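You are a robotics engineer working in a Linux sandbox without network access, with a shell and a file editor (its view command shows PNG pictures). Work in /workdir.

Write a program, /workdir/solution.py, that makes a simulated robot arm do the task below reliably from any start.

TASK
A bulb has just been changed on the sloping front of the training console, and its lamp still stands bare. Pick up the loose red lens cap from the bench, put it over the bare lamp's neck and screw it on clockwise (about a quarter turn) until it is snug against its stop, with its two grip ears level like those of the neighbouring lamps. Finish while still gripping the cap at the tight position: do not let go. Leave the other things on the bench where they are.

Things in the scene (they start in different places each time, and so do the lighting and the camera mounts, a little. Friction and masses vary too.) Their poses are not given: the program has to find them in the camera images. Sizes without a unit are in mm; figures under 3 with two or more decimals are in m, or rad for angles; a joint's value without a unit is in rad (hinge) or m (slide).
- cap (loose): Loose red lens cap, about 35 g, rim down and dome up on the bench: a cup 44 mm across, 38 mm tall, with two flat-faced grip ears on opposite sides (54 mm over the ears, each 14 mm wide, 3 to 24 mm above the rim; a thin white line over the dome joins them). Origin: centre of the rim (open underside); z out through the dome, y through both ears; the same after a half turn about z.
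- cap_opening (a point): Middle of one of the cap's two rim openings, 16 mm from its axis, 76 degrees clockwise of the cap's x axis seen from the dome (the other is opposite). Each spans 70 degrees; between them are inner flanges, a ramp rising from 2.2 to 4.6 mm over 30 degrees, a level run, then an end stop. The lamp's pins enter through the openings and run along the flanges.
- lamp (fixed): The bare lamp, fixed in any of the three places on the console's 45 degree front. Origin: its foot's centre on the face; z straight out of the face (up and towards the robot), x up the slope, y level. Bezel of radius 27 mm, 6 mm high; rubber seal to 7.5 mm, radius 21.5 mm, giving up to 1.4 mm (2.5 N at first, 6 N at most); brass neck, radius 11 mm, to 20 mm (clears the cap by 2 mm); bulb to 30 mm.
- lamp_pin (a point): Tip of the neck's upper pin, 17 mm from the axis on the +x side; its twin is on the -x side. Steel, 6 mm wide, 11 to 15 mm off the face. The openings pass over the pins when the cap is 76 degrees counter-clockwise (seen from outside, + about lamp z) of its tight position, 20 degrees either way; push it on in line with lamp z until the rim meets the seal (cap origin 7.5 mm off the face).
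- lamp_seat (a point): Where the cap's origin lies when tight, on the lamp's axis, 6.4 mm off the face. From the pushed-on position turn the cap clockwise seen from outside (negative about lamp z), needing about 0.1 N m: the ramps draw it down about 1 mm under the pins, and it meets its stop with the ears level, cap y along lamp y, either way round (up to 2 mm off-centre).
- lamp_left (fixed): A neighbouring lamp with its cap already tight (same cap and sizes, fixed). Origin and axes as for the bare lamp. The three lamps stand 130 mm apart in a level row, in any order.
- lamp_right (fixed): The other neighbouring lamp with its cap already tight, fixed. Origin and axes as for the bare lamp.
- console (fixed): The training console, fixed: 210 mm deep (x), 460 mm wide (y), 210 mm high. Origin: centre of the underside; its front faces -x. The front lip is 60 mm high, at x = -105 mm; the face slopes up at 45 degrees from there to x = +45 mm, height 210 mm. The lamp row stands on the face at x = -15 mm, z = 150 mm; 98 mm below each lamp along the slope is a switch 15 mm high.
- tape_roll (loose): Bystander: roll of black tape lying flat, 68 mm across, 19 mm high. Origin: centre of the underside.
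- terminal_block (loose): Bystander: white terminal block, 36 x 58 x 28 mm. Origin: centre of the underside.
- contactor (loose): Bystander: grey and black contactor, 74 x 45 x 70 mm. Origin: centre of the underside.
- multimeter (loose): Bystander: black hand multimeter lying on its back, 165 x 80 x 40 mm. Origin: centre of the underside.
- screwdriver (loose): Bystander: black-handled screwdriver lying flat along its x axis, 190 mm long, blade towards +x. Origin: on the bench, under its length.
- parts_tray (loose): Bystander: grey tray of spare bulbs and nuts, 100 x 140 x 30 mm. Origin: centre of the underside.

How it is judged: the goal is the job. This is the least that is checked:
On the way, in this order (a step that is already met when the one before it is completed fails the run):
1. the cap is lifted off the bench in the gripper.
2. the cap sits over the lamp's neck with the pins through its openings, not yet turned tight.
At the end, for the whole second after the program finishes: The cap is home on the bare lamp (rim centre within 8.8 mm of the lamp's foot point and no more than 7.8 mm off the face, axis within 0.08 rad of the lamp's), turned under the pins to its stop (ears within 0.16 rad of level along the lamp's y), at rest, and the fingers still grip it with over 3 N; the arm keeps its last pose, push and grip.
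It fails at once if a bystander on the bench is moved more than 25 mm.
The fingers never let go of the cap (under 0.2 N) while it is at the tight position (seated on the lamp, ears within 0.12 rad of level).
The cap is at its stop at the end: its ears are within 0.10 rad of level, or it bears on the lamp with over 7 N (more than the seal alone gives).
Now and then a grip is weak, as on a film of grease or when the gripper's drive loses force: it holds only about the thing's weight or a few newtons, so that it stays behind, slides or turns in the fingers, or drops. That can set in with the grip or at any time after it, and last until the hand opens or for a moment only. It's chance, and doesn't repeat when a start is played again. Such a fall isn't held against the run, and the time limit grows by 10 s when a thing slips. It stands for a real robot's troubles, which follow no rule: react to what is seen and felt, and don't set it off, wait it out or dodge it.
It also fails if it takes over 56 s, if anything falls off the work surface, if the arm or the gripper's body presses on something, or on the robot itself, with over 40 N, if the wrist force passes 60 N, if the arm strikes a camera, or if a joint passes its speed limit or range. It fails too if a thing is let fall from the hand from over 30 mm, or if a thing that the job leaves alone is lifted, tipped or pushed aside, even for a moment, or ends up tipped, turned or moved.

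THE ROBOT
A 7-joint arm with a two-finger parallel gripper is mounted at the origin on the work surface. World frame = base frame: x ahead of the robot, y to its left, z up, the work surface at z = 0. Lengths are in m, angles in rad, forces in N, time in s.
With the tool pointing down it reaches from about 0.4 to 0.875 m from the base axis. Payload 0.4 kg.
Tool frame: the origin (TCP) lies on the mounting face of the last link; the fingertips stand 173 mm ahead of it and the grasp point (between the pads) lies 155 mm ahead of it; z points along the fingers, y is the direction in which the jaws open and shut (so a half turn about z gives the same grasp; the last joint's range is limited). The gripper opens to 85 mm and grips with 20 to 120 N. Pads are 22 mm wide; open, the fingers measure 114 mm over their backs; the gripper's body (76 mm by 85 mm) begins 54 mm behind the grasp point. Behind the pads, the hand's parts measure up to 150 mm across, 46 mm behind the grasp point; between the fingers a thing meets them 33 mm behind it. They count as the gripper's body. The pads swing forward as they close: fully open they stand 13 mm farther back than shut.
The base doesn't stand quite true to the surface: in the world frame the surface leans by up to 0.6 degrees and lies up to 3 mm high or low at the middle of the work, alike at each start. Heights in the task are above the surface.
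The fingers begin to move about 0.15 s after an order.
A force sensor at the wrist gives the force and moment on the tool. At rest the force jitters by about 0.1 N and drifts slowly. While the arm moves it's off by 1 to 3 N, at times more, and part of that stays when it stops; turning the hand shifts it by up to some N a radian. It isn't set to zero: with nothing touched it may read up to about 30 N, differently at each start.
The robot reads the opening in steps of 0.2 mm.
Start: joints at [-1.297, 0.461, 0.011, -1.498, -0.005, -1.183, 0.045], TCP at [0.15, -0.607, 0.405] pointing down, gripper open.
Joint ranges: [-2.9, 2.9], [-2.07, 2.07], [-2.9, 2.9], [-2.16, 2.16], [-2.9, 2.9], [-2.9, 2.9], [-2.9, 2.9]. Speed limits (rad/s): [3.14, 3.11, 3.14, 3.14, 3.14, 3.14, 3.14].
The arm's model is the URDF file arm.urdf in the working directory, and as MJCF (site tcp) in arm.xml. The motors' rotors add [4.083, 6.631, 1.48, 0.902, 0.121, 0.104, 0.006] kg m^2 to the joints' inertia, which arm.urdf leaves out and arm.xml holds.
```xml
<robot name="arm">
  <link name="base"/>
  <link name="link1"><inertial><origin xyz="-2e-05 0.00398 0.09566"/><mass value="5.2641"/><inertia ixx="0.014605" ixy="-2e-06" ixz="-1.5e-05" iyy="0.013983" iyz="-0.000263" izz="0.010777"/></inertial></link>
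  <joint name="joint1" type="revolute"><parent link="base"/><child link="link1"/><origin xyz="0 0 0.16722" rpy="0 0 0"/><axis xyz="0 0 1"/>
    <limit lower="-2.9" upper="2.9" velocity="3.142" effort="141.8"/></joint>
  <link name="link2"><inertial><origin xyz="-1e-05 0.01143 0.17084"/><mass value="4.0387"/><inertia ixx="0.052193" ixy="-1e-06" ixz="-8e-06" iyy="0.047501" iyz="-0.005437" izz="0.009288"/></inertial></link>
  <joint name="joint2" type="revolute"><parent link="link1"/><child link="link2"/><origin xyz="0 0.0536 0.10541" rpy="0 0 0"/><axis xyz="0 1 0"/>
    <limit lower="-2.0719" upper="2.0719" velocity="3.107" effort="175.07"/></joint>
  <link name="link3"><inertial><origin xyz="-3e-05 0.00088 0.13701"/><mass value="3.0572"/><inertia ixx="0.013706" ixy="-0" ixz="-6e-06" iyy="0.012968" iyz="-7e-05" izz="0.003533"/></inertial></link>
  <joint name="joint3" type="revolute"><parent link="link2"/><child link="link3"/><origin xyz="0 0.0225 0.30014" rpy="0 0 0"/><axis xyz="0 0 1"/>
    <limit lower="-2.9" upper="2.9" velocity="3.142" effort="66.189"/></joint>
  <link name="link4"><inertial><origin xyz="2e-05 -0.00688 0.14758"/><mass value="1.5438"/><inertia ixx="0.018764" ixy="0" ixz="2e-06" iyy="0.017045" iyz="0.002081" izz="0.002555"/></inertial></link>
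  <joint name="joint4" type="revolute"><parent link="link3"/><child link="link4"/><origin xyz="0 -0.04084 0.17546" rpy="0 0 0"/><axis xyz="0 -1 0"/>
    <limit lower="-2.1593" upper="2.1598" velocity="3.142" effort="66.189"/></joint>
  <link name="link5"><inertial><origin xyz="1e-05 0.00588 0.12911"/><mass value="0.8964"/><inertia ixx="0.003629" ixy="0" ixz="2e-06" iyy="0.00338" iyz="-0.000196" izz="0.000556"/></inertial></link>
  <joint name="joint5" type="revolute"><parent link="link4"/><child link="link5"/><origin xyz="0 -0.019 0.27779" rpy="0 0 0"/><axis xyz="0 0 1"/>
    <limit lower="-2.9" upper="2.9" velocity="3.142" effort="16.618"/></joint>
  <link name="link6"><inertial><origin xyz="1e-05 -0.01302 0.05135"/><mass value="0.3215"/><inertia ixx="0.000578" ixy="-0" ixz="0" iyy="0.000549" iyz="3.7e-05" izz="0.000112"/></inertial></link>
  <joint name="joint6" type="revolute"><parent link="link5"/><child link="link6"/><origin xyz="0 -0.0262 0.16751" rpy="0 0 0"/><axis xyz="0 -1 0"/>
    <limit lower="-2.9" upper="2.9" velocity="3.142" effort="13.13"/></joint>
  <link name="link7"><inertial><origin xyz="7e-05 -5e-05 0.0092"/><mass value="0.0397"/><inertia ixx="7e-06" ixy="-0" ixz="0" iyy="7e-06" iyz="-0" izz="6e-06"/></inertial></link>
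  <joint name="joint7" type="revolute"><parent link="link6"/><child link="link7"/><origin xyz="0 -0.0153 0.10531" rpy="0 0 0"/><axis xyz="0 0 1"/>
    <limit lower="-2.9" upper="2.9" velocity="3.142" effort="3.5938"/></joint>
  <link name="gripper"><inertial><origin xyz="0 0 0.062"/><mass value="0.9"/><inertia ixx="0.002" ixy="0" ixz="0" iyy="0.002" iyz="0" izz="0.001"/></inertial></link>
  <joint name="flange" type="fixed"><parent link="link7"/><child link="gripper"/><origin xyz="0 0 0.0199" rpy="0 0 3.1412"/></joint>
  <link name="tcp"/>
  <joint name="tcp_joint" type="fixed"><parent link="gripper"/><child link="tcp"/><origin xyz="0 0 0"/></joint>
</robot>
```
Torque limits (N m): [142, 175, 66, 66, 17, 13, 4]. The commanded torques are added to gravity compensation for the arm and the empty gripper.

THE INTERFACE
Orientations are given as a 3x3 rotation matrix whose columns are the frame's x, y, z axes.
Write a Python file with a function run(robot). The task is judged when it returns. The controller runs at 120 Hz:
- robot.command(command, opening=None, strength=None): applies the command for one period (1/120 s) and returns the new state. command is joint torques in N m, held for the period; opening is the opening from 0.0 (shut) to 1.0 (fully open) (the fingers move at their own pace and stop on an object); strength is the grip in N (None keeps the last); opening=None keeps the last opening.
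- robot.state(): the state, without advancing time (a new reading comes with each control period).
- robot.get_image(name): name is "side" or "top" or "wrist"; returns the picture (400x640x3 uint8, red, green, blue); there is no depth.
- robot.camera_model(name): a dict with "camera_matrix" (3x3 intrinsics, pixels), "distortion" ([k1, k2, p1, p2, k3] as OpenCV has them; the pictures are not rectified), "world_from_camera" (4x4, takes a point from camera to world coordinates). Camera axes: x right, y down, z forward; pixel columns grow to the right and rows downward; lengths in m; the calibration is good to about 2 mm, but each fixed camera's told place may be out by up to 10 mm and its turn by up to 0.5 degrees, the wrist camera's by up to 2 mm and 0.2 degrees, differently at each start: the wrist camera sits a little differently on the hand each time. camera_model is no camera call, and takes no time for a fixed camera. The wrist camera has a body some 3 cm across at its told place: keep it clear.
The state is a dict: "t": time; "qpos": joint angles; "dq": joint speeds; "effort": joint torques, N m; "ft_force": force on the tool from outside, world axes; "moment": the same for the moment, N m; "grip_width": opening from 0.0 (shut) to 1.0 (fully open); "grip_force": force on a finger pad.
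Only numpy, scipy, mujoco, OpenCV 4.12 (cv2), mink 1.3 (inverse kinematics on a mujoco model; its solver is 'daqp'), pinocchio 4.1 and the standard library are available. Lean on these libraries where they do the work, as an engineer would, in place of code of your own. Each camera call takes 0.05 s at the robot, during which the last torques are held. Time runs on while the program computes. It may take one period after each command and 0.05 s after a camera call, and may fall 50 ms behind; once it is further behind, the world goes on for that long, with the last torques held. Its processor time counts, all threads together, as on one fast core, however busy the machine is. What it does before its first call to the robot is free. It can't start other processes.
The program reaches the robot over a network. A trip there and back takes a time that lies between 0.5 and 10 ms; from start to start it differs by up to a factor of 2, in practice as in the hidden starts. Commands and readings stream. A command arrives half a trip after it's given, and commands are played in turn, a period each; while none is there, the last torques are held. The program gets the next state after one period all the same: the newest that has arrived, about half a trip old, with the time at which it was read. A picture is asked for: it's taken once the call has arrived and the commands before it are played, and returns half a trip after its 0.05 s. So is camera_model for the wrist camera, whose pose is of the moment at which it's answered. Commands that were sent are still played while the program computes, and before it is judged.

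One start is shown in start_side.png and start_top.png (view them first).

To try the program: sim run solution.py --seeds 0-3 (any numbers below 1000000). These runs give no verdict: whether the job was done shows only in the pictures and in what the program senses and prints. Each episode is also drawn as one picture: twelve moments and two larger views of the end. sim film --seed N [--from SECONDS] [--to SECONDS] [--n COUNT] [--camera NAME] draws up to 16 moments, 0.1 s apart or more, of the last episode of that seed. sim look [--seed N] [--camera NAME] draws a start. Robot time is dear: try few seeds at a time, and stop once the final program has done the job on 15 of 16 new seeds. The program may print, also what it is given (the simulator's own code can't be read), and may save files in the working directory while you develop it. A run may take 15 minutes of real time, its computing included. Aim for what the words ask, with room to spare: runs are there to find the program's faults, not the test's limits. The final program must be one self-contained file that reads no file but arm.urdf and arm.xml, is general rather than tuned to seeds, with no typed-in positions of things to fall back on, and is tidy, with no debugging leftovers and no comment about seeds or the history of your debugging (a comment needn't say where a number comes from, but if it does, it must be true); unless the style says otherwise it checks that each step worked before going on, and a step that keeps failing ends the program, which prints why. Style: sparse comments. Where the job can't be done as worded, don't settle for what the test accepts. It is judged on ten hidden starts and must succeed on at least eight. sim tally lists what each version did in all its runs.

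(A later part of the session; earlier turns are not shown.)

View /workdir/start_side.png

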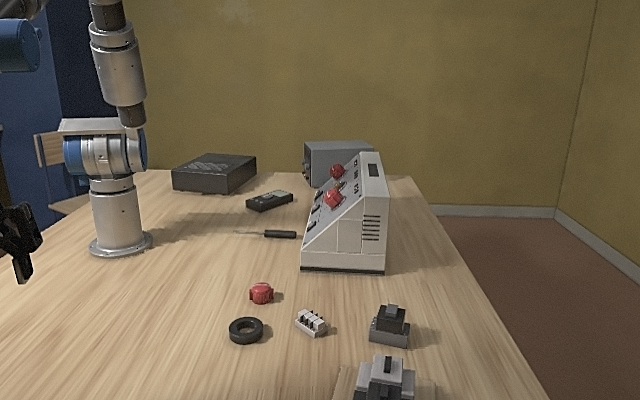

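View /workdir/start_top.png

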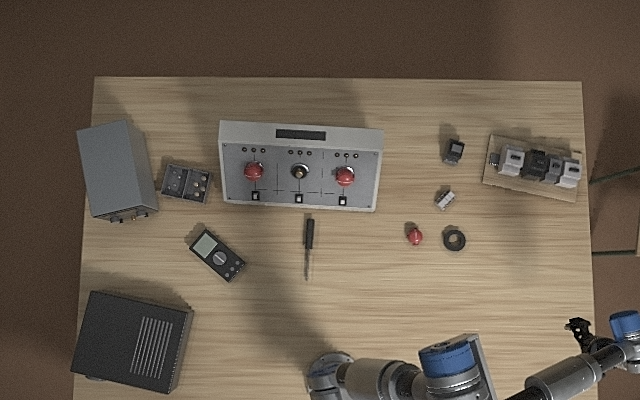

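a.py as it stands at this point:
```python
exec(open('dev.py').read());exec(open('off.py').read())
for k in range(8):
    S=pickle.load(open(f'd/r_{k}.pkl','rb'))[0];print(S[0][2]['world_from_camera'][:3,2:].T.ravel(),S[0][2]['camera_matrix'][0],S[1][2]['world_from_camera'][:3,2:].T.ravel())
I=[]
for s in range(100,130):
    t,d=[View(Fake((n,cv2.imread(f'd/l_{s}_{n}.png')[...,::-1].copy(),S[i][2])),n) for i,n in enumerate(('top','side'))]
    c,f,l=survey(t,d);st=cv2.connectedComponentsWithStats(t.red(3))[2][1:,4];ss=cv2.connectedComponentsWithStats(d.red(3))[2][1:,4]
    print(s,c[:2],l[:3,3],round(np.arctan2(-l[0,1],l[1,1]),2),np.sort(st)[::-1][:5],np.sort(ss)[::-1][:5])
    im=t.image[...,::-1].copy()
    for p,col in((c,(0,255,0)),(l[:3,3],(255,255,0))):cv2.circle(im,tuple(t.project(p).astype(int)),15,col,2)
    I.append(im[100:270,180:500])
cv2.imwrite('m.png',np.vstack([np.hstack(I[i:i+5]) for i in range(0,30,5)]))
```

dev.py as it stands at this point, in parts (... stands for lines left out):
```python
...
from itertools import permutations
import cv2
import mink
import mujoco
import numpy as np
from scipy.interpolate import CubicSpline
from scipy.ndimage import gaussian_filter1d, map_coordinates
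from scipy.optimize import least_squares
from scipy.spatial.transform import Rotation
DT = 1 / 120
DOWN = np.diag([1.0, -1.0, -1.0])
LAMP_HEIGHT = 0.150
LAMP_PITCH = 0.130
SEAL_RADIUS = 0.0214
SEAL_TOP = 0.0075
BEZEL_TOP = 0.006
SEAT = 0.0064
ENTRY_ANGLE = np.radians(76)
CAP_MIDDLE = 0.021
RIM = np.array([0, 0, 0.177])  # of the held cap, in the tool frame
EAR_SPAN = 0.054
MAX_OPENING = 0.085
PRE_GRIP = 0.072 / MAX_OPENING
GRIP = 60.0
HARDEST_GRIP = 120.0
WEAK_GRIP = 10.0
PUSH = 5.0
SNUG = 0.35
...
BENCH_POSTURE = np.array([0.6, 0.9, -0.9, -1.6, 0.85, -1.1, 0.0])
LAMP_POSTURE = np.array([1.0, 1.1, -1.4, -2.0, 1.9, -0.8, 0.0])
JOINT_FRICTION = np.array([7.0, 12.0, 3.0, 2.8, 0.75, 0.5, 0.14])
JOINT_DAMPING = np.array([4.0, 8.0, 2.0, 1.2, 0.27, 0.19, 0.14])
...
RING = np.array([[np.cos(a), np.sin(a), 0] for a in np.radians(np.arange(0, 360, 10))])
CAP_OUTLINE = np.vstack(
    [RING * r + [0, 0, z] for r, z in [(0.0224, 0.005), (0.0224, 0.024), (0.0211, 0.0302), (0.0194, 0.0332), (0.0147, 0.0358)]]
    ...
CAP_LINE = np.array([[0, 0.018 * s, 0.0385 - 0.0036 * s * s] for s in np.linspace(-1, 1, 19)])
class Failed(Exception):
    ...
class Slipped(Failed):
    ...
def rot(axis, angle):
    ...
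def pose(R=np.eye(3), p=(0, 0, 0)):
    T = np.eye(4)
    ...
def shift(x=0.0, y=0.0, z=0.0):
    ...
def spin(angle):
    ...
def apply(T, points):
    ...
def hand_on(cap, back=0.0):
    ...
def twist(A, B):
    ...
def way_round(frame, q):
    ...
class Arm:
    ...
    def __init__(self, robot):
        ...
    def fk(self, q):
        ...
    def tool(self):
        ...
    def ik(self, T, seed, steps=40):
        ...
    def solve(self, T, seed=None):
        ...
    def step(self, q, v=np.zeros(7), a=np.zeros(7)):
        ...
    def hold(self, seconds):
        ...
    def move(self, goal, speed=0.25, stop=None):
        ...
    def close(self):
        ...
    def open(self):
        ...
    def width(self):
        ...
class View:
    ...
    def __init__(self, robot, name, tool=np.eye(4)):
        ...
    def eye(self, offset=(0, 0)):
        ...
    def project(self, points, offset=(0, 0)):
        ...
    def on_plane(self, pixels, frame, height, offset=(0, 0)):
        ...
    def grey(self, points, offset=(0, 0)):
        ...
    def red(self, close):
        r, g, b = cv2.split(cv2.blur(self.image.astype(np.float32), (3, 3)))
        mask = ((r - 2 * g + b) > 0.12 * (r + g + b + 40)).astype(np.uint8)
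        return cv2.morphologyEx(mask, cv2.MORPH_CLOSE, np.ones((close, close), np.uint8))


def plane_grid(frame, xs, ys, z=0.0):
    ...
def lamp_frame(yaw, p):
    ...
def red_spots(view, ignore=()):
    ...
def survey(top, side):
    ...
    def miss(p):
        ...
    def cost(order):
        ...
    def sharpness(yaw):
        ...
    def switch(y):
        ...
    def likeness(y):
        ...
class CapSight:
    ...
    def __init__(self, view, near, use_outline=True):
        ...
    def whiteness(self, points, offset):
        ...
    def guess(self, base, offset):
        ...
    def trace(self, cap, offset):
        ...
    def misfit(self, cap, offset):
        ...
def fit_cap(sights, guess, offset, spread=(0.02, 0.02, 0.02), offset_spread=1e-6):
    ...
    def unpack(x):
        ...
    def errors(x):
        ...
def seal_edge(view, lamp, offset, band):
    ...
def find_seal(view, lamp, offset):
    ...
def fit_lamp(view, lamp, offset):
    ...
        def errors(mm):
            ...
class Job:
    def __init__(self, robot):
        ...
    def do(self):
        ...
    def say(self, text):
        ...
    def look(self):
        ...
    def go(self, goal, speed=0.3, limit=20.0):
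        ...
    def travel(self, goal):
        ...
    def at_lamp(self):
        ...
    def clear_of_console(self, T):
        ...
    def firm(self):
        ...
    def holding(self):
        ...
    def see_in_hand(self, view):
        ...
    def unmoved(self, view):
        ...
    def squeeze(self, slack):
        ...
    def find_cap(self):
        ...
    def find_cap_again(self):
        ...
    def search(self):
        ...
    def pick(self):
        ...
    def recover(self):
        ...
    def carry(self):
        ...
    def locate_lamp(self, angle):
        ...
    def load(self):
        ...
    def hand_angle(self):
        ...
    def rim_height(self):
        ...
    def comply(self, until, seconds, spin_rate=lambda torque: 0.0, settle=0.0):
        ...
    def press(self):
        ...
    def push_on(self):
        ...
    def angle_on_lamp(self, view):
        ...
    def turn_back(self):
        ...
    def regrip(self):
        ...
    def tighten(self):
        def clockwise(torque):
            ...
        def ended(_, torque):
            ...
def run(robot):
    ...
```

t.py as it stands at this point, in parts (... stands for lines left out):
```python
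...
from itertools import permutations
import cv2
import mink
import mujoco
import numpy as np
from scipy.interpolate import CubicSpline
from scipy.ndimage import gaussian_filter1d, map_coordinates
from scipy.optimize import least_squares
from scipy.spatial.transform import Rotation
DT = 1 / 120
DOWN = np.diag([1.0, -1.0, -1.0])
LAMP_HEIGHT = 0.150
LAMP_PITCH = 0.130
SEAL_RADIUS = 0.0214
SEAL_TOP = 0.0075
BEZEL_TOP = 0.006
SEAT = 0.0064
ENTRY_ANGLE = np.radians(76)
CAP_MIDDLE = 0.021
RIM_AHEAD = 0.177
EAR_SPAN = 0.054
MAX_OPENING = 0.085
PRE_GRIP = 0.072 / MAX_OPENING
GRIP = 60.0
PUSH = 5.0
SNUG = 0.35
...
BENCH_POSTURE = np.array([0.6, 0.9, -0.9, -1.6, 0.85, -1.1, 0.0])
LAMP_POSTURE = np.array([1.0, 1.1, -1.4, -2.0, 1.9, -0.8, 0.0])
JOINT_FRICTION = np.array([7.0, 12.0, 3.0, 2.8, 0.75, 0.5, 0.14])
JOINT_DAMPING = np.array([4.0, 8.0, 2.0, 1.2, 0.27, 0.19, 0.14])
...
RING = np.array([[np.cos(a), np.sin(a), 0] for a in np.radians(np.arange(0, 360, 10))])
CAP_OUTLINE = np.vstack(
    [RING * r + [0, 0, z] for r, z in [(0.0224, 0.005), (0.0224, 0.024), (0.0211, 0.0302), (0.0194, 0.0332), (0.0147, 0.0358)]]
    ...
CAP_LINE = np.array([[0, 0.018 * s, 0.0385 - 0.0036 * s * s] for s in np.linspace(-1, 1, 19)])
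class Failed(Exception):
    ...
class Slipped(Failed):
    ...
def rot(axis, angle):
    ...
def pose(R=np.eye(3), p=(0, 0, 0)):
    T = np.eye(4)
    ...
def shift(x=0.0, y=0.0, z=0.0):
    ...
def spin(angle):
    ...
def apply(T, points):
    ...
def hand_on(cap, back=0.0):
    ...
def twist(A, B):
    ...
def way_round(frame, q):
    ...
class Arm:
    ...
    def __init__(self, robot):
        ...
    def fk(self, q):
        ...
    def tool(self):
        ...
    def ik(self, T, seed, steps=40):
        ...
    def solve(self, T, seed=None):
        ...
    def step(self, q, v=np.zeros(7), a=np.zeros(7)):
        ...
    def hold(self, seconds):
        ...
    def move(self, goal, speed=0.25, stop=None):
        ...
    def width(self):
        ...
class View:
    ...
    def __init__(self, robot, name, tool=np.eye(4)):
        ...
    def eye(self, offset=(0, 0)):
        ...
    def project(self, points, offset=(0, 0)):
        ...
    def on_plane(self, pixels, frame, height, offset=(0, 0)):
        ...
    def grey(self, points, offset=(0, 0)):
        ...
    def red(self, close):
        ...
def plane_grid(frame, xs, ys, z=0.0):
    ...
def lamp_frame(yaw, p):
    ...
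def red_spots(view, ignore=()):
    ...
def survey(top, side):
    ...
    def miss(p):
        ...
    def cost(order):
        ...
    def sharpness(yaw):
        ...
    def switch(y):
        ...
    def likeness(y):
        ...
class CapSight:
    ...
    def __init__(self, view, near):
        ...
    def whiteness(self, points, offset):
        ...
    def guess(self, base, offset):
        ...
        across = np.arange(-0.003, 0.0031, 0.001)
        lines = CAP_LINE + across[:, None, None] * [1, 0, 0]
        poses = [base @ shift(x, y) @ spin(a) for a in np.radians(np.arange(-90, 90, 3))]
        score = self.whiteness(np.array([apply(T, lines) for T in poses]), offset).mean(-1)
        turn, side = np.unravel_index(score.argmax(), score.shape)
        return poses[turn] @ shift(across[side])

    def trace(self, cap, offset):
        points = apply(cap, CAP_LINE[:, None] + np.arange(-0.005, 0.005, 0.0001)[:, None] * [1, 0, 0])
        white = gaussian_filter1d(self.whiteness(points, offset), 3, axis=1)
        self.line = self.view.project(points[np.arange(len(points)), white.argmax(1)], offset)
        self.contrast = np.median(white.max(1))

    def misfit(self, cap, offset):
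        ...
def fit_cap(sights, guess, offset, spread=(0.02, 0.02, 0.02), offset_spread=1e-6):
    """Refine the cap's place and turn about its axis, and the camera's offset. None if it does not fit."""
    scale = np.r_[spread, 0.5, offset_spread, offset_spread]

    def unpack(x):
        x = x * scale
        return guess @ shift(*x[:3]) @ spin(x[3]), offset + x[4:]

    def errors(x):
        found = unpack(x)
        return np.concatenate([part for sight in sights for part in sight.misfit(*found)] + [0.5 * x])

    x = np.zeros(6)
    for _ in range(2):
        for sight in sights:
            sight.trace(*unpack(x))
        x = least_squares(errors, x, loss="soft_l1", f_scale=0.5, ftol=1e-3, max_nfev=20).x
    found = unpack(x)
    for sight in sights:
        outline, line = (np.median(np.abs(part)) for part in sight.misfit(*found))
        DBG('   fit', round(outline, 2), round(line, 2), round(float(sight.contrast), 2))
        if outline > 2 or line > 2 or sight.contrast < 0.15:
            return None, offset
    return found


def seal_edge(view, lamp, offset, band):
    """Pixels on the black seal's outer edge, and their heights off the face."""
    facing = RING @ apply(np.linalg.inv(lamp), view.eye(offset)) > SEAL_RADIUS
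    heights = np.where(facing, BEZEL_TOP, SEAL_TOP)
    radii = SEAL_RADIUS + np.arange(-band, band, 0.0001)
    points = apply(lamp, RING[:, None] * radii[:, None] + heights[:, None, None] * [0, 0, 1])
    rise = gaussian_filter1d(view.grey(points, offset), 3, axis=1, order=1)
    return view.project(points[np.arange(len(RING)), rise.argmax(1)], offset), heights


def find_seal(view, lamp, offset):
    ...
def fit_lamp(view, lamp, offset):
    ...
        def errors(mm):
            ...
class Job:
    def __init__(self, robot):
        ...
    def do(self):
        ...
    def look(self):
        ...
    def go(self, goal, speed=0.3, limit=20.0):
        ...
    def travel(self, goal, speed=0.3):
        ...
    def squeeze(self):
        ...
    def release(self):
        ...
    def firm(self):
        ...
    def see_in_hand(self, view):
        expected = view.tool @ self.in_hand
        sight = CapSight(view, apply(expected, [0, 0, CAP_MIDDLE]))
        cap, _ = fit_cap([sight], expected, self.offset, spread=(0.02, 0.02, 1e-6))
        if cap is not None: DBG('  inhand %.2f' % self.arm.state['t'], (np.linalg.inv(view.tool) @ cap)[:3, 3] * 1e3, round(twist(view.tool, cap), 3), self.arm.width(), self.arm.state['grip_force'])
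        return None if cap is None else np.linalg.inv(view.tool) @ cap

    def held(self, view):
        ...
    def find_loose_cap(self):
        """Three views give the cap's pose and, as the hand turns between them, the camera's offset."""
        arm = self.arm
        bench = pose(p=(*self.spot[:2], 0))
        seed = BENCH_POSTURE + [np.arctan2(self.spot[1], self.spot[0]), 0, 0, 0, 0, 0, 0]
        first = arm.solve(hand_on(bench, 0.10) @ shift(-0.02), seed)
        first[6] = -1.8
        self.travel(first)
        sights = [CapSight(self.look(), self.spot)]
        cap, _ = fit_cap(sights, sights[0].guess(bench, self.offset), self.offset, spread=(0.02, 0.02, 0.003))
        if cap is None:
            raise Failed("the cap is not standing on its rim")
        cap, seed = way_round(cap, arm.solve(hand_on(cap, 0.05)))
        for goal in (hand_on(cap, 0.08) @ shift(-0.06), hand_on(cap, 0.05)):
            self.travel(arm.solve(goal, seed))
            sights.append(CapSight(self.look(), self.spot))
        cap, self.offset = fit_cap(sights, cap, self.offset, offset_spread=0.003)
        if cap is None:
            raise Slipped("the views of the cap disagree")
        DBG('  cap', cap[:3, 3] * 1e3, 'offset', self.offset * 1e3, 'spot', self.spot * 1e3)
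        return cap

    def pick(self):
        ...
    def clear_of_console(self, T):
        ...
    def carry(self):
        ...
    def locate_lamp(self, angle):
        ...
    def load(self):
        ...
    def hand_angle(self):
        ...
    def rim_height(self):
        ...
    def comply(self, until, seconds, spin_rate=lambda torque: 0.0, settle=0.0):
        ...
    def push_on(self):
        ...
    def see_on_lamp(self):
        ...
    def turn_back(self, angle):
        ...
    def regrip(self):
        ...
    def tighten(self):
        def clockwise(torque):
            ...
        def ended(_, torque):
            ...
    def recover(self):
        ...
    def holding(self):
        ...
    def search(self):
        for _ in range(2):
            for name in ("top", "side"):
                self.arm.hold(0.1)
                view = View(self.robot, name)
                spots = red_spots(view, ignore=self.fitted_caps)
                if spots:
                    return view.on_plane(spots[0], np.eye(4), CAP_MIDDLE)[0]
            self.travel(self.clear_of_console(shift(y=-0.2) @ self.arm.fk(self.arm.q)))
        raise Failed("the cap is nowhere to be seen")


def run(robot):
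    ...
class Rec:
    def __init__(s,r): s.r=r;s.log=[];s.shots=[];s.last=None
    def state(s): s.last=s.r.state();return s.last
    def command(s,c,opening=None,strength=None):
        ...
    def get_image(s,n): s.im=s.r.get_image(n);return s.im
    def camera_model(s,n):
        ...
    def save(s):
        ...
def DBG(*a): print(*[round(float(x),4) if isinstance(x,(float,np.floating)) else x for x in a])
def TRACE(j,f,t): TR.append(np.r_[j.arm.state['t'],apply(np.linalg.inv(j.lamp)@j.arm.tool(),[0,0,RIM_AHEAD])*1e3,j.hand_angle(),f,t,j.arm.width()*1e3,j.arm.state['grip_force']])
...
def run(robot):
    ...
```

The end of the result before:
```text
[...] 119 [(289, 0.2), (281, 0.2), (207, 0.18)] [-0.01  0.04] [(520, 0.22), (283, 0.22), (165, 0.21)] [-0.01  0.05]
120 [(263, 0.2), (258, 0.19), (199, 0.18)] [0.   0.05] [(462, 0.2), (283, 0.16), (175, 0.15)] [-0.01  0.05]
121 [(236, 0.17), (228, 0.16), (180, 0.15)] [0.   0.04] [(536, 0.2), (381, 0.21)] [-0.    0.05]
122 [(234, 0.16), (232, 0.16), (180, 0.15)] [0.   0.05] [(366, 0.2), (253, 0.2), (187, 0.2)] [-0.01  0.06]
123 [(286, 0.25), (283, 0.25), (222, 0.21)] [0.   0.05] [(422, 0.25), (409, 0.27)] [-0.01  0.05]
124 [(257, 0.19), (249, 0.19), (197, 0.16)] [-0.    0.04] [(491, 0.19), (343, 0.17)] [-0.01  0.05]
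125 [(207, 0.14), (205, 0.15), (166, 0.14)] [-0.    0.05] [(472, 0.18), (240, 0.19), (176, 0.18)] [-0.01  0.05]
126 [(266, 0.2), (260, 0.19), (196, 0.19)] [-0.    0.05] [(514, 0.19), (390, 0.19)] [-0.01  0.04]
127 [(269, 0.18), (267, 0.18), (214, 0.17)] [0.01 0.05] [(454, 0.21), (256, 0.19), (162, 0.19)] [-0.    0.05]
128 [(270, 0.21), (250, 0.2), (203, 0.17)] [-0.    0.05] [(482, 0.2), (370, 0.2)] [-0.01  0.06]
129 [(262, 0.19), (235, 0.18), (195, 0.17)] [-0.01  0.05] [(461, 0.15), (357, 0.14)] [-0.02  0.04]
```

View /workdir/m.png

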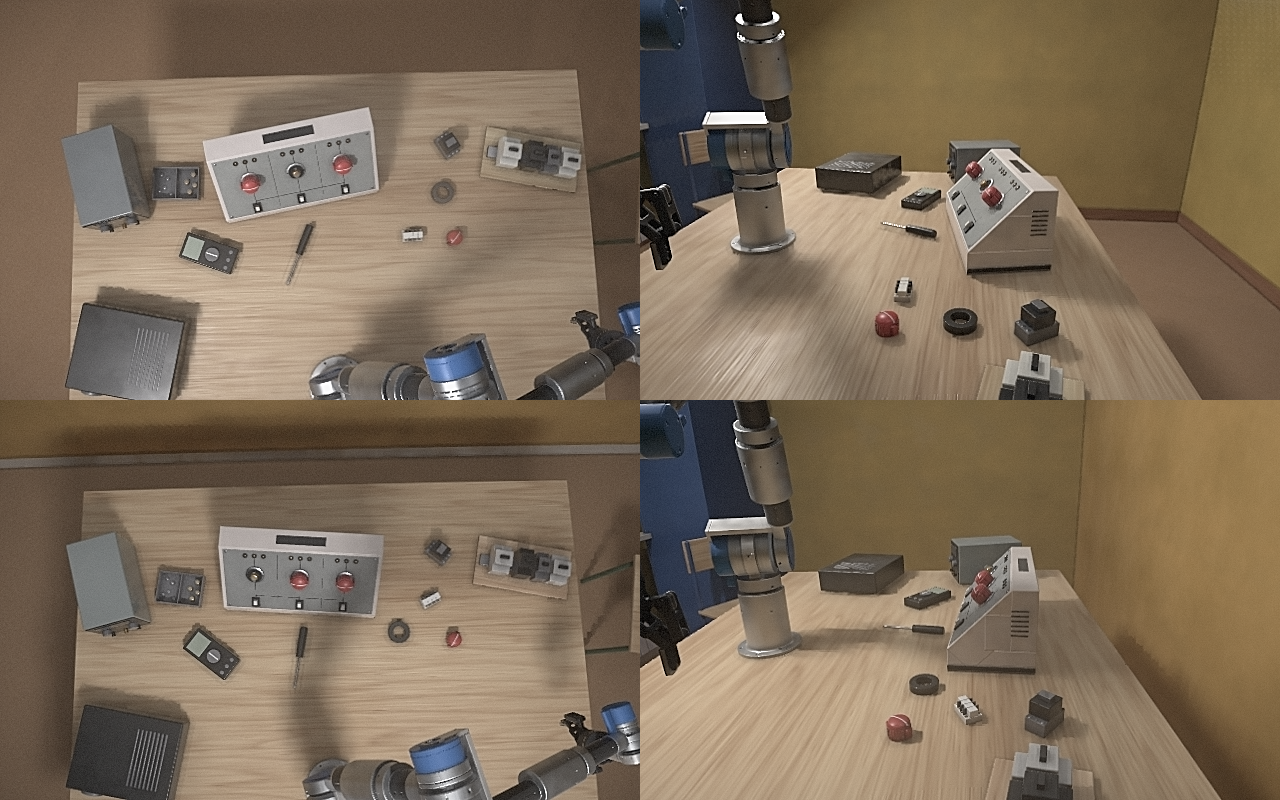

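```bash
cd /workdir; python - <<'E'
s=open('dev.py').read()
a='''        mask = ((r - 2 * g + b) > 0.12 * (r + g + b + 40)).astype(np.uint8)
'''
assert a in s
s=s.replace(a,'''        redness = (r - 2 * g + b) / (r + g + b + 40)
        mask = (redness > np.clip(0.42 * np.percentile(redness, 99.9), 0.075, 0.12)).astype(np.uint8)
''')
open('dev.py','w').write(s)
E
cat > c.py <<'E'
exec(open('dev.py').read());exec(open('off.py').read())
def DBG(*a):pass
for k in range(1,11):
    V,L=load(k);o=[]
    for v in V[2:8]:
        r,g,b=cv2.split(cv2.blur(v.image.astype('f4'),(3,3)));o.append(np.percentile((r-2*g+b)/(r+g+b+40),99.9))
    c,_,l=survey(V[0],V[1]);S=[CapSight(v,c) for v in V[2:5]];z=np.zeros(2)
    cap,_=fit_cap(S[:1],S[0].guess(shift(*c[:2]),z),z,(.02,.02,.003));cap,off=fit_cap(S,cap,z,offset_spread=.003)
    print(k,np.array(o),cap[:3,3]*1e3,off*1e3)
E
python c.py; python a.py | tail -30
```

View /workdir/m.png

```text
1 [0.28 0.29 0.3  0.33 0.33 0.38] [ 549.89 -330.71   -0.09] [-0.75  1.71]
2 [0.32 0.33 0.33 0.37 0.37 0.37] [ 571.53 -333.73   -4.51] [1.82 1.92]
3 [0.31 0.31 0.32 0.37 0.36 0.38] [ 443.21 -362.71   -0.24] [-0.91  1.42]
4 [0.28 0.29 0.29 0.3  0.3  0.33] [ 431.63 -360.91   -0.18] [-0.14  2.58]
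5 [0.31 0.31 0.32 0.34 0.34 0.36] [ 574.03 -333.71   -0.9 ] [1.51 0.33]
6 [0.31 0.31 0.31 0.33 0.33 0.35] [ 560.09 -332.24    1.09] [-0.32 -0.54]
7 [0.28 0.29 0.29 0.33 0.18 0.19] [ 446.53 -229.82   -0.5 ] [0.83 0.52]
8 [0.31 0.31 0.32 0.34 0.34 0.36] [ 574.02 -333.76   -0.69] [1.42 0.41]
9 [0.31 0.31 0.31 0.33 0.33 0.31] [ 560.09 -332.23    0.91] [-0.25 -0.58]
10 [0.31 0.31 0.32 0.36 0.36 0.35] [ 443.2  -362.75   -0.32] [-0.89  1.44]
100 [ 0.57 -0.31] [0.65 0.23 0.15] -0.13 [246 243 183] [489 461]
101 [ 0.47 -0.25] [0.66 0.18 0.15] 0.06 [280 268 205] [486 387]
102 [ 0.43 -0.37] [0.6  0.23 0.15] -0.03 [234 234 171] [406 390]
103 [ 0.46 -0.37] [0.61 0.19 0.15] 0.18 [288 273 202] [522 509]
104 [ 0.56 -0.32] [0.64 0.11 0.15] -0.13 [278 274 207] [520 243 172]
105 [ 0.42 -0.4 ] [0.63 0.24 0.15] 0.02 [266 264 232] [516 425]
106 [ 0.44 -0.4 ] [0.65 0.03 0.15] 0.04 [257 251 207] [507 253 166]
107 [ 0.43 -0.35] [0.64 0.09 0.15] 0.12 [256 251 193] [512 291 183   6   1]
108 [ 0.38 -0.38] [ 0.61 -0.05  0.15] -0.06 [274 273 215] [551 377]
109 [ 0.45 -0.21] [0.63 0.12 0.15] -0.06 [274 273 196] [356 246 176]
110 [ 0.42 -0.39] [ 0.64 -0.07  0.15] 0.03 [274 268 226  16   7] [546 385]
111 [ 0.43 -0.21] [0.58 0.18 0.15] 0.1 [258 255 187] [520 356]
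112 [ 0.43 -0.39] [0.62 0.11 0.15] -0.18 [278 259 233] [566 219 173]
113 [ 0.54 -0.33] [0.59 0.02 0.15] 0.08 [255 251 192] [507 290 188]
114 [ 0.57 -0.34] [0.64 0.16 0.15] 0.09 [268 255 205] [474 459]
115 [ 0.46 -0.39] [ 0.67 -0.04  0.15] 0.18 [254 254 207] [493 364]
116 [ 0.44 -0.37] [0.61 0.11 0.15] 0.24 [262 261 167] [507 246 152]
117 [ 0.54 -0.35] [0.63 0.17 0.15] -0.03 [254 245 205] [460 419]
118 [ 0.47 -0.26] [0.66 0.1  0.15] -0.06 [264 263 203] [395 237 174]
119 [ 0.55 -0.34] [0.65 0.08 0.15] -0.11 [289 283 208] [494 271 155]
120 [ 0.54 -0.31] [0.64 0.04 0.15] 0.1 [271 263 206] [465 290 184]
121 [ 0.43 -0.22] [0.6  0.2  0.15] 0.07 [240 234 186] [527 376]
122 [ 0.47 -0.24] [0.65 0.04 0.15] -0.06 [243 239 187] [364 253 182]
123 [ 0.45 -0.22] [ 0.62 -0.09  0.15] -0.1 [266 265 199] [369 369]
124 [ 0.54 -0.36] [ 0.65 -0.04  0.15] 0.14 [263 253 204] [501 353]
125 [ 0.58 -0.33] [0.65 0.07 0.15] -0.07 [216 216 173] [479 247 181]
126 [ 0.45 -0.24] [0.58 0.24 0.15] 0.23 [270 266 198] [514 390]
127 [ 0.53 -0.3 ] [0.59 0.06 0.15] 0.18 [280 273 224] [450 252 158]
128 [ 0.45 -0.35] [ 0.65 -0.05  0.15] -0.01 [274 253 206] [475 363]
129 [ 0.43 -0.41] [ 0.63 -0.1   0.15] 0.21 [272 246 201] [472 370]
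```

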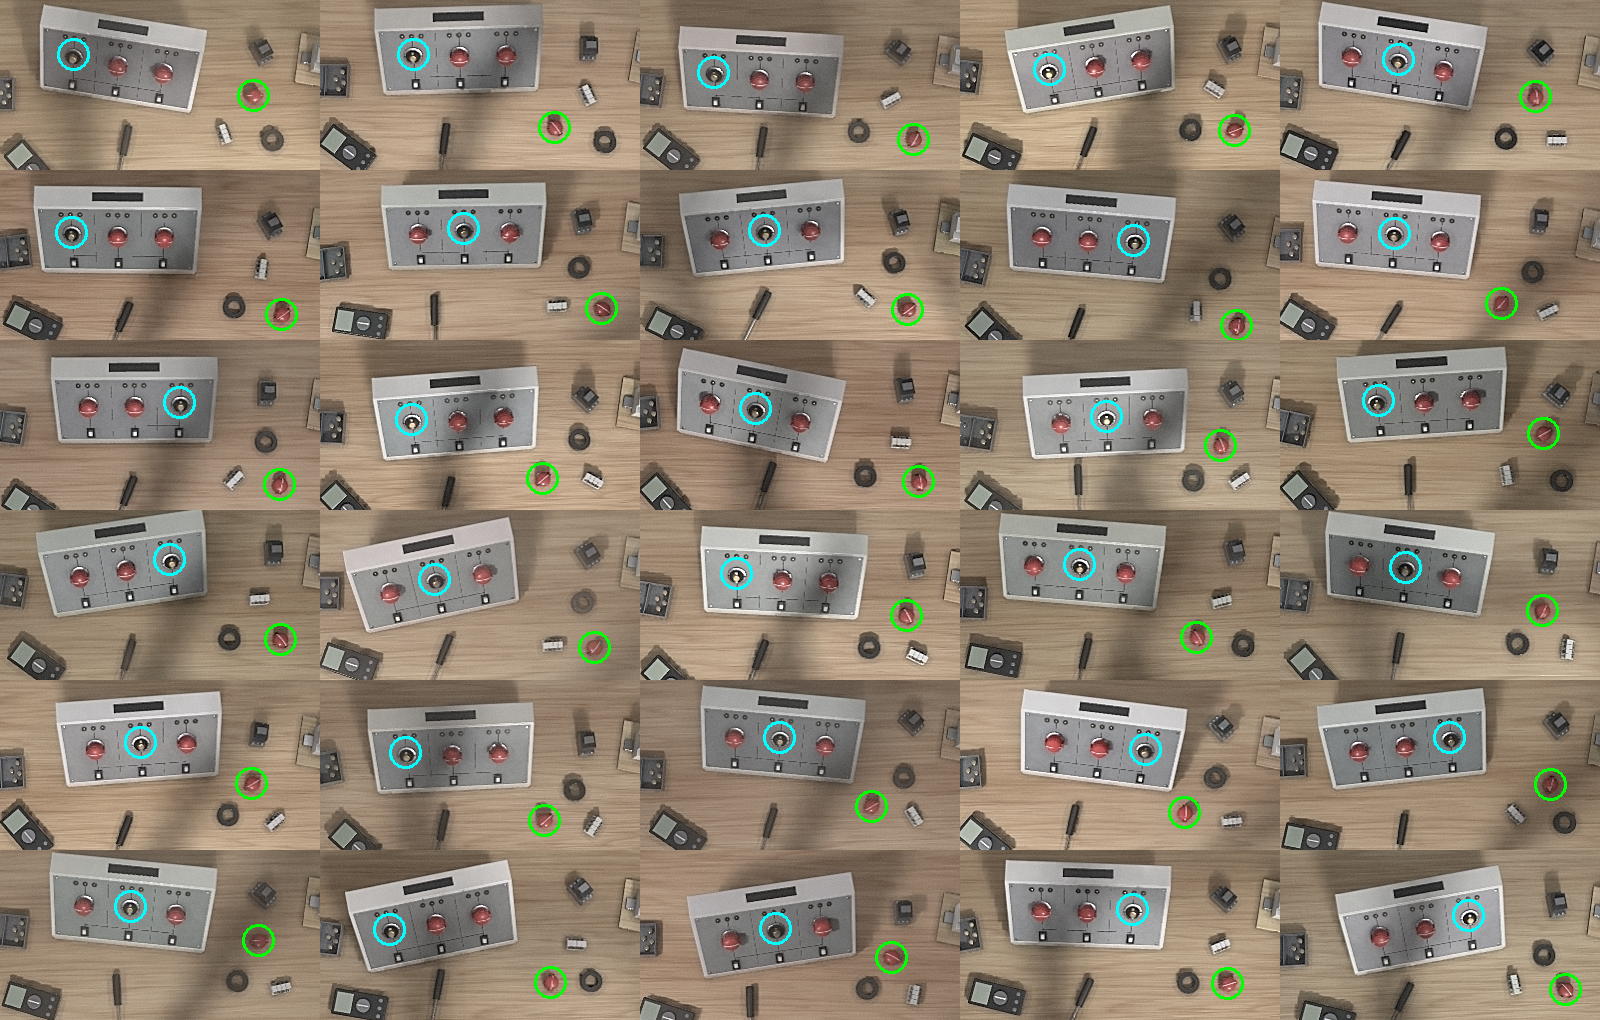

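```bash
cd /workdir; cat > c.py <<'E'
exec(open('dev.py').read());exec(open('off.py').read())
def DBG(*a):print(*a)
np.set_printoptions(precision=1,linewidth=250)
V,L=load(2)
c,_,l=survey(V[0],V[1]);S=[CapSight(v,c) for v in V[2:5]];z=np.zeros(2)
cap,_=fit_cap(S[:1],S[0].guess(shift(*c[:2]),z),z,(.02,.02,.003));print(cap[:3,3]*1e3);off=z
for i in range(2):
  cap,off=fit_cap(S,cap,off,offset_spread=.003);print(cap[:3,3]*1e3,off*1e3)
for s in S:
    for p in s.misfit(cap,off):print(p)
I=[]
for s in S:
    v=s.view;im=cv2.resize(v.image[...,::-1],None,fx=4,fy=4);m=cv2.resize(v.red(13),None,fx=4,fy=4)
    cv2.drawContours(im,cv2.findContours(m,cv2.RETR_LIST,cv2.CHAIN_APPROX_NONE)[0],-1,(0,255,0))
    for p in s.line:cv2.circle(im,tuple((p*4+1.5).astype(int)),2,(255,0,0),-1)
    I.append(cv2.getRectSubPix(im,(560,560),tuple(s.centre*4)))
cv2.imwrite('m.png',np.hstack(I))
E
python c.py
```

View /workdir/m.png

```text
   fit 0.22 0.08 0.46
[ 568.7 -335.5   -9.7]
   fit 0.26 0.1 0.46
   fit 0.32 0.14 0.53
   fit 0.31 0.2 0.22
[ 571.5 -333.7   -4.5] [1.8 1.9]
   fit 0.42 0.01 0.46
   fit 0.57 0.2 0.53
   fit 0.26 0.31 0.61
[ 571.6 -333.3   -1.4] [1.2 2.4]
[ 0.3  0.6  0.8  1.   1.2  0.1  0.2  0.2  0.4  0.7  0.4  0.5  0.4  1.8  1.8  1.7  1.4  1.   0.3  0.5  0.6  0.7  0.5  0.5  0.2 -0.  -0.1  0.  -0.1 -0.1 -0.1  0.1  0.4  0.4  0.3  0.3]
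[-0.  -0.2 -0.  -0.   0.2  0.2  0.   0.   0.   0.   0.   0.   0.   0.2  0.4  0.9  1.2  0.2 -0.5]
[ 0.8  0.5  0.8  0.9  1.1  0.8  0.1  0.1  0.3  0.4  0.3  0.3 -0.   0.5  0.9  0.8  0.7  0.6  0.1  0.6  0.9  1.   1.   0.7  0.3  0.   0.1  0.3  0.1  0.1 -0.1  0.1  1.1  1.1  1.   0.9]
[0.2 0.2 0.2 0.2 0.2 0.2 0.2 0.2 0.2 0.2 0.2 0.2 0.2 0.2 0.2 0.2 0.2 0.2 0.2]
[0.3 0.4 0.6 0.8 0.9 0.1 0.3 0.2 0.4 0.3 0.3 0.2 0.4 0.2 1.2 1.2 1.1 0.8 0.6 0.7 0.2 0.1 0.  0.1 0.2 0.2 0.2 0.1 0.1 0.1 0.  0.1 0.2 0.2 0.6 0.5]
[ 0.1 -0.1 -0.3 -0.3 -0.5 -0.5 -0.3 -0.3 -0.3 -0.3 -0.5 -0.3 -0.3 -0.5 -0.7 -0.5 -0.3 -0.3 -0.1]
```

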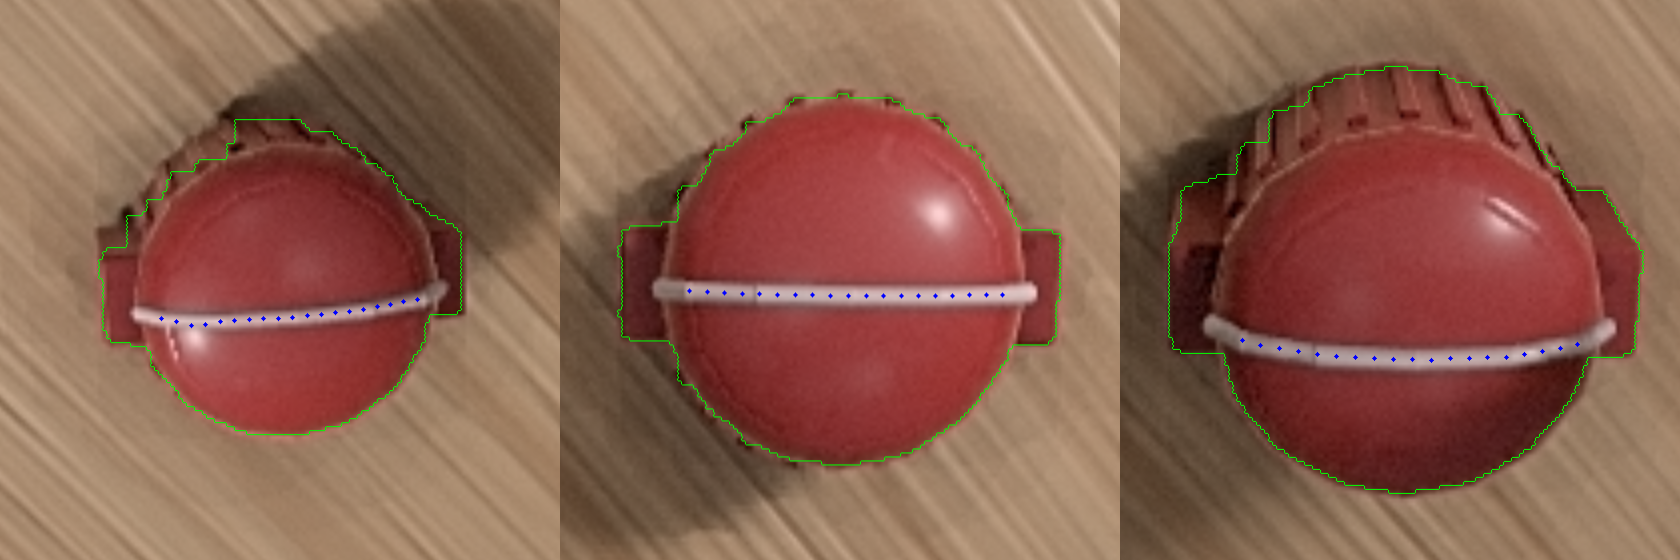

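```bash
cd /workdir; python - <<'E'
s=open('dev.py').read()
def R(a,b):
    global s
    assert s.count(a)==1,(s.count(a),a); s=s.replace(a,b)
R("spread=(0.02, 0.02, 0.003))","spread=(0.02, 0.02, 1e-6))")
R("def trace(self, cap, offset):","def trace(self, cap, offset, band):")
R("np.arange(-0.005, 0.005, 0.0001)","np.arange(-band, band, 0.0001)")
R('''    for _ in range(2):
        for sight in sights:
            sight.trace(*unpack(x))''','''    for band in (0.009, 0.005, 0.003):
        for sight in sights:
            sight.trace(*unpack(x), band)''')
R("sight.contrast < 0.15","sight.contrast < 0.2")
open('dev.py','w').write(s)
E
cat > c.py <<'E'
exec(open('dev.py').read());exec(open('off.py').read())
def DBG(*a):print(*a[1:],end=' | ')
for k in range(1,8):
    V,L=load(k);c,_,l=survey(V[0],V[1]);S=[CapSight(v,c) for v in V[2:5]];z=np.zeros(2);t=time.time()
    cap,_=fit_cap(S[:1],S[0].guess(shift(*c[:2]),z),z,(.02,.02,1e-6));cap,off=fit_cap(S,cap,z,offset_spread=.003)
    print(k,cap[:3,3]*1e3,off*1e3,round(time.time()-t,2))
E
python c.py; cat dev.py rec.py hooks.py > t.py; sim run t.py --seeds 127,116,126,102 2>&1| grep -v 'inhand\|ring'
```

```text
0.31 0.01 0.43 | 0.29 0.01 0.43 | 0.6 0.23 0.48 | 0.32 0.22 0.46 | 1 [ 549.9  -330.69   -0.09] [-0.75  1.69] 0.06
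0.49 0.01 0.46 | 0.42 0.01 0.46 | 0.58 0.21 0.53 | 0.27 0.42 0.61 | 2 [ 571.59 -333.3    -1.34] [1.22 2.43] 0.07
0.29 0.04 0.48 | 0.27 0.05 0.48 | 0.34 0.17 0.57 | 0.17 0.21 0.56 | 3 [ 443.21 -362.72   -0.21] [-0.93  1.42] 0.06
0.35 0.03 0.43 | 0.35 0.17 0.43 | 0.7 0.22 0.46 | 0.37 0.24 0.44 | 4 [ 431.63 -360.92   -0.22] [-0.13  2.57] 0.07
0.33 0.18 0.47 | 0.28 0.16 0.47 | 0.32 0.23 0.52 | 0.12 0.2 0.59 | 5 [ 574.03 -333.71   -0.89] [1.51 0.33] 0.06
0.24 0.04 0.46 | 0.28 0.02 0.46 | 0.42 0.22 0.49 | 0.24 0.24 0.44 | 6 [ 560.1  -332.25    1.08] [-0.31 -0.54] 0.06
0.26 0.17 0.44 | 0.22 0.17 0.44 | 0.66 0.22 0.48 | 0.25 0.42 0.48 | 7 [ 446.54 -229.82   -0.59] [0.85 0.51] 0.06
seed 127: ran (19.63 s, 0.07 s of it while the program computed)
  peaks (forces smoothed over 0.04 s; joint_speed as a share of its limit): {'wrist_N': 13.69, 'joint_speed': 0.77}
  printed:
       fit 0.2 0.0 0.5
       fit 0.22 0.0 0.5
       fit 0.38 0.19 0.52
       fit 0.16 0.22 0.48
      cap [ 555.57 -313.05   -0.87] offset [0.05 1.19] spot [ 560.28 -309.13   21.  ]
       fit 0.0 0.28 0.46
       fit 0.0 0.27 0.46
       fit 0.0 0.24 0.49
       fit 0.0 0.25 0.52
       lamp [-541.     52.92 -325.98] 1.0
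       fit 0.0 0.28 0.46
       lamp [-541.02   52.24 -326.34] 1.0
      pushed 7.3178 [-1.42 -0.46  3.8 ] -0.0129
       fit 0.0 0.28 0.47
      turned -0.015 6.6727 [-0.42  1.16  4.89] 0.3539
       fit 0.0 0.32 0.5
    the cap is tight
    saved 11
seed 116: ran (24.9 s, 0.07 s of it while the program computed)
  peaks (forces smoothed over 0.04 s; joint_speed as a share of its limit): {'wrist_N': 14.94, 'joint_speed': 0.77}
  printed:
       fit 0.37 0.16 0.49
       fit 0.21 0.16 0.49
       fit 0.44 0.21 0.45
       fit 0.28 0.23 0.53
      cap [ 424.58 -364.35   -1.95] offset [-1.71  1.88] spot [ 413.86 -351.46   21.  ]
       fit 0.0 0.27 0.57
    7.9 s: the cap is not gripped well; picking it up again
       fit 0.22 0.22 0.53
      again [ 423.7  -364.17   -1.95] -0.0013
       fit 0.0 0.28 0.58
       fit 0.0 0.25 0.57
       fit 0.0 0.25 0.58
       fit 0.0 0.08 0.53
       lamp [-551.31    4.08 -336.16] 0.9722
       fit 0.0 0.26 0.54
       lamp [-551.29    4.3  -336.  ] 1.0
      pushed 6.5704 [-1.17 -0.38  3.89] 0.0147
       fit 0.0 0.26 0.53
      turned -0.0152 5.9321 [2.5  0.84 2.78] 0.3648
       fit 0.0 0.2 0.52
    the cap is tight
    saved 14
seed 126: ran (20.74 s, 0.06 s of it while the program computed)
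  peaks (forces smoothed over 0.04 s; joint_speed as a share of its limit): {'wrist_N': 16.43, 'joint_speed': 0.77}
  printed:
       fit 0.4 0.15 0.39
       fit 0.35 0.0 0.39
       fit 0.29 0.21 0.49
       fit 0.25 0.22 0.57
      cap [ 440.54 -236.54   -1.11] offset [0.25 1.24] spot [ 440.95 -240.16   21.  ]
       fit 0.0 0.18 0.65
       fit 0.0 0.25 0.64
       fit 0.0 0.28 0.64
       fit 0.0 0.3 0.51
       lamp [-546.65 -121.87 -330.78] 1.0
       fit 0.0 0.25 0.62
       lamp [-546.9  -121.82 -330.62] 0.9722
      pushed 6.5625 [-1.15 -1.08  3.76] 0.0279
       fit 0.0 0.2 0.61
      turned -0.0186 5.9485 [ 0.14 -0.12  5.15] 0.3656
       fit 0.0 0.3 0.49
    the cap is tight
    saved 12
seed 102: ran (21.66 s, 0.12 s of it while the program computed)
  peaks (forces smoothed over 0.04 s; joint_speed as a share of its limit): {'wrist_N': 15.82, 'joint_speed': 0.78}
  printed:
       fit 0.58 0.18 0.42
       fit 0.45 0.15 0.42
       fit 0.42 0.41 0.48
       fit 0.37 0.42 0.54
      cap [ 435.21 -384.03   -3.71] offset [-0.63  0.88] spot [ 446.18 -376.44   21.  ]
       fit 0.0 0.27 0.61
       fit 0.0 0.27 0.6
       fit 0.0 0.27 0.63
       fit 0.0 0.24 0.6
       lamp [ 538.65  262.74 -325.28] 0.9722
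       fit 0.0 0.23 0.57
       lamp [ 538.75  263.01 -324.21] 1.0
      pushed 6.4353 [0.01 1.06 3.78] 0.02
       fit 0.0 0.27 0.58
      turned -0.0194 5.7343 [-0.79 -2.54  5.27] 0.351
       fit 0.0 0.09 0.57
    the cap is tight
    saved 13
seed 102 drawn, picture: /workdir/pics/film_17_102.png
seed 116 drawn, picture: /workdir/pics/film_17_116.png
seed 126 drawn, picture: /workdir/pics/film_17_126.png
seed 127 drawn, picture: /workdir/pics/film_17_127.png
4 run
```

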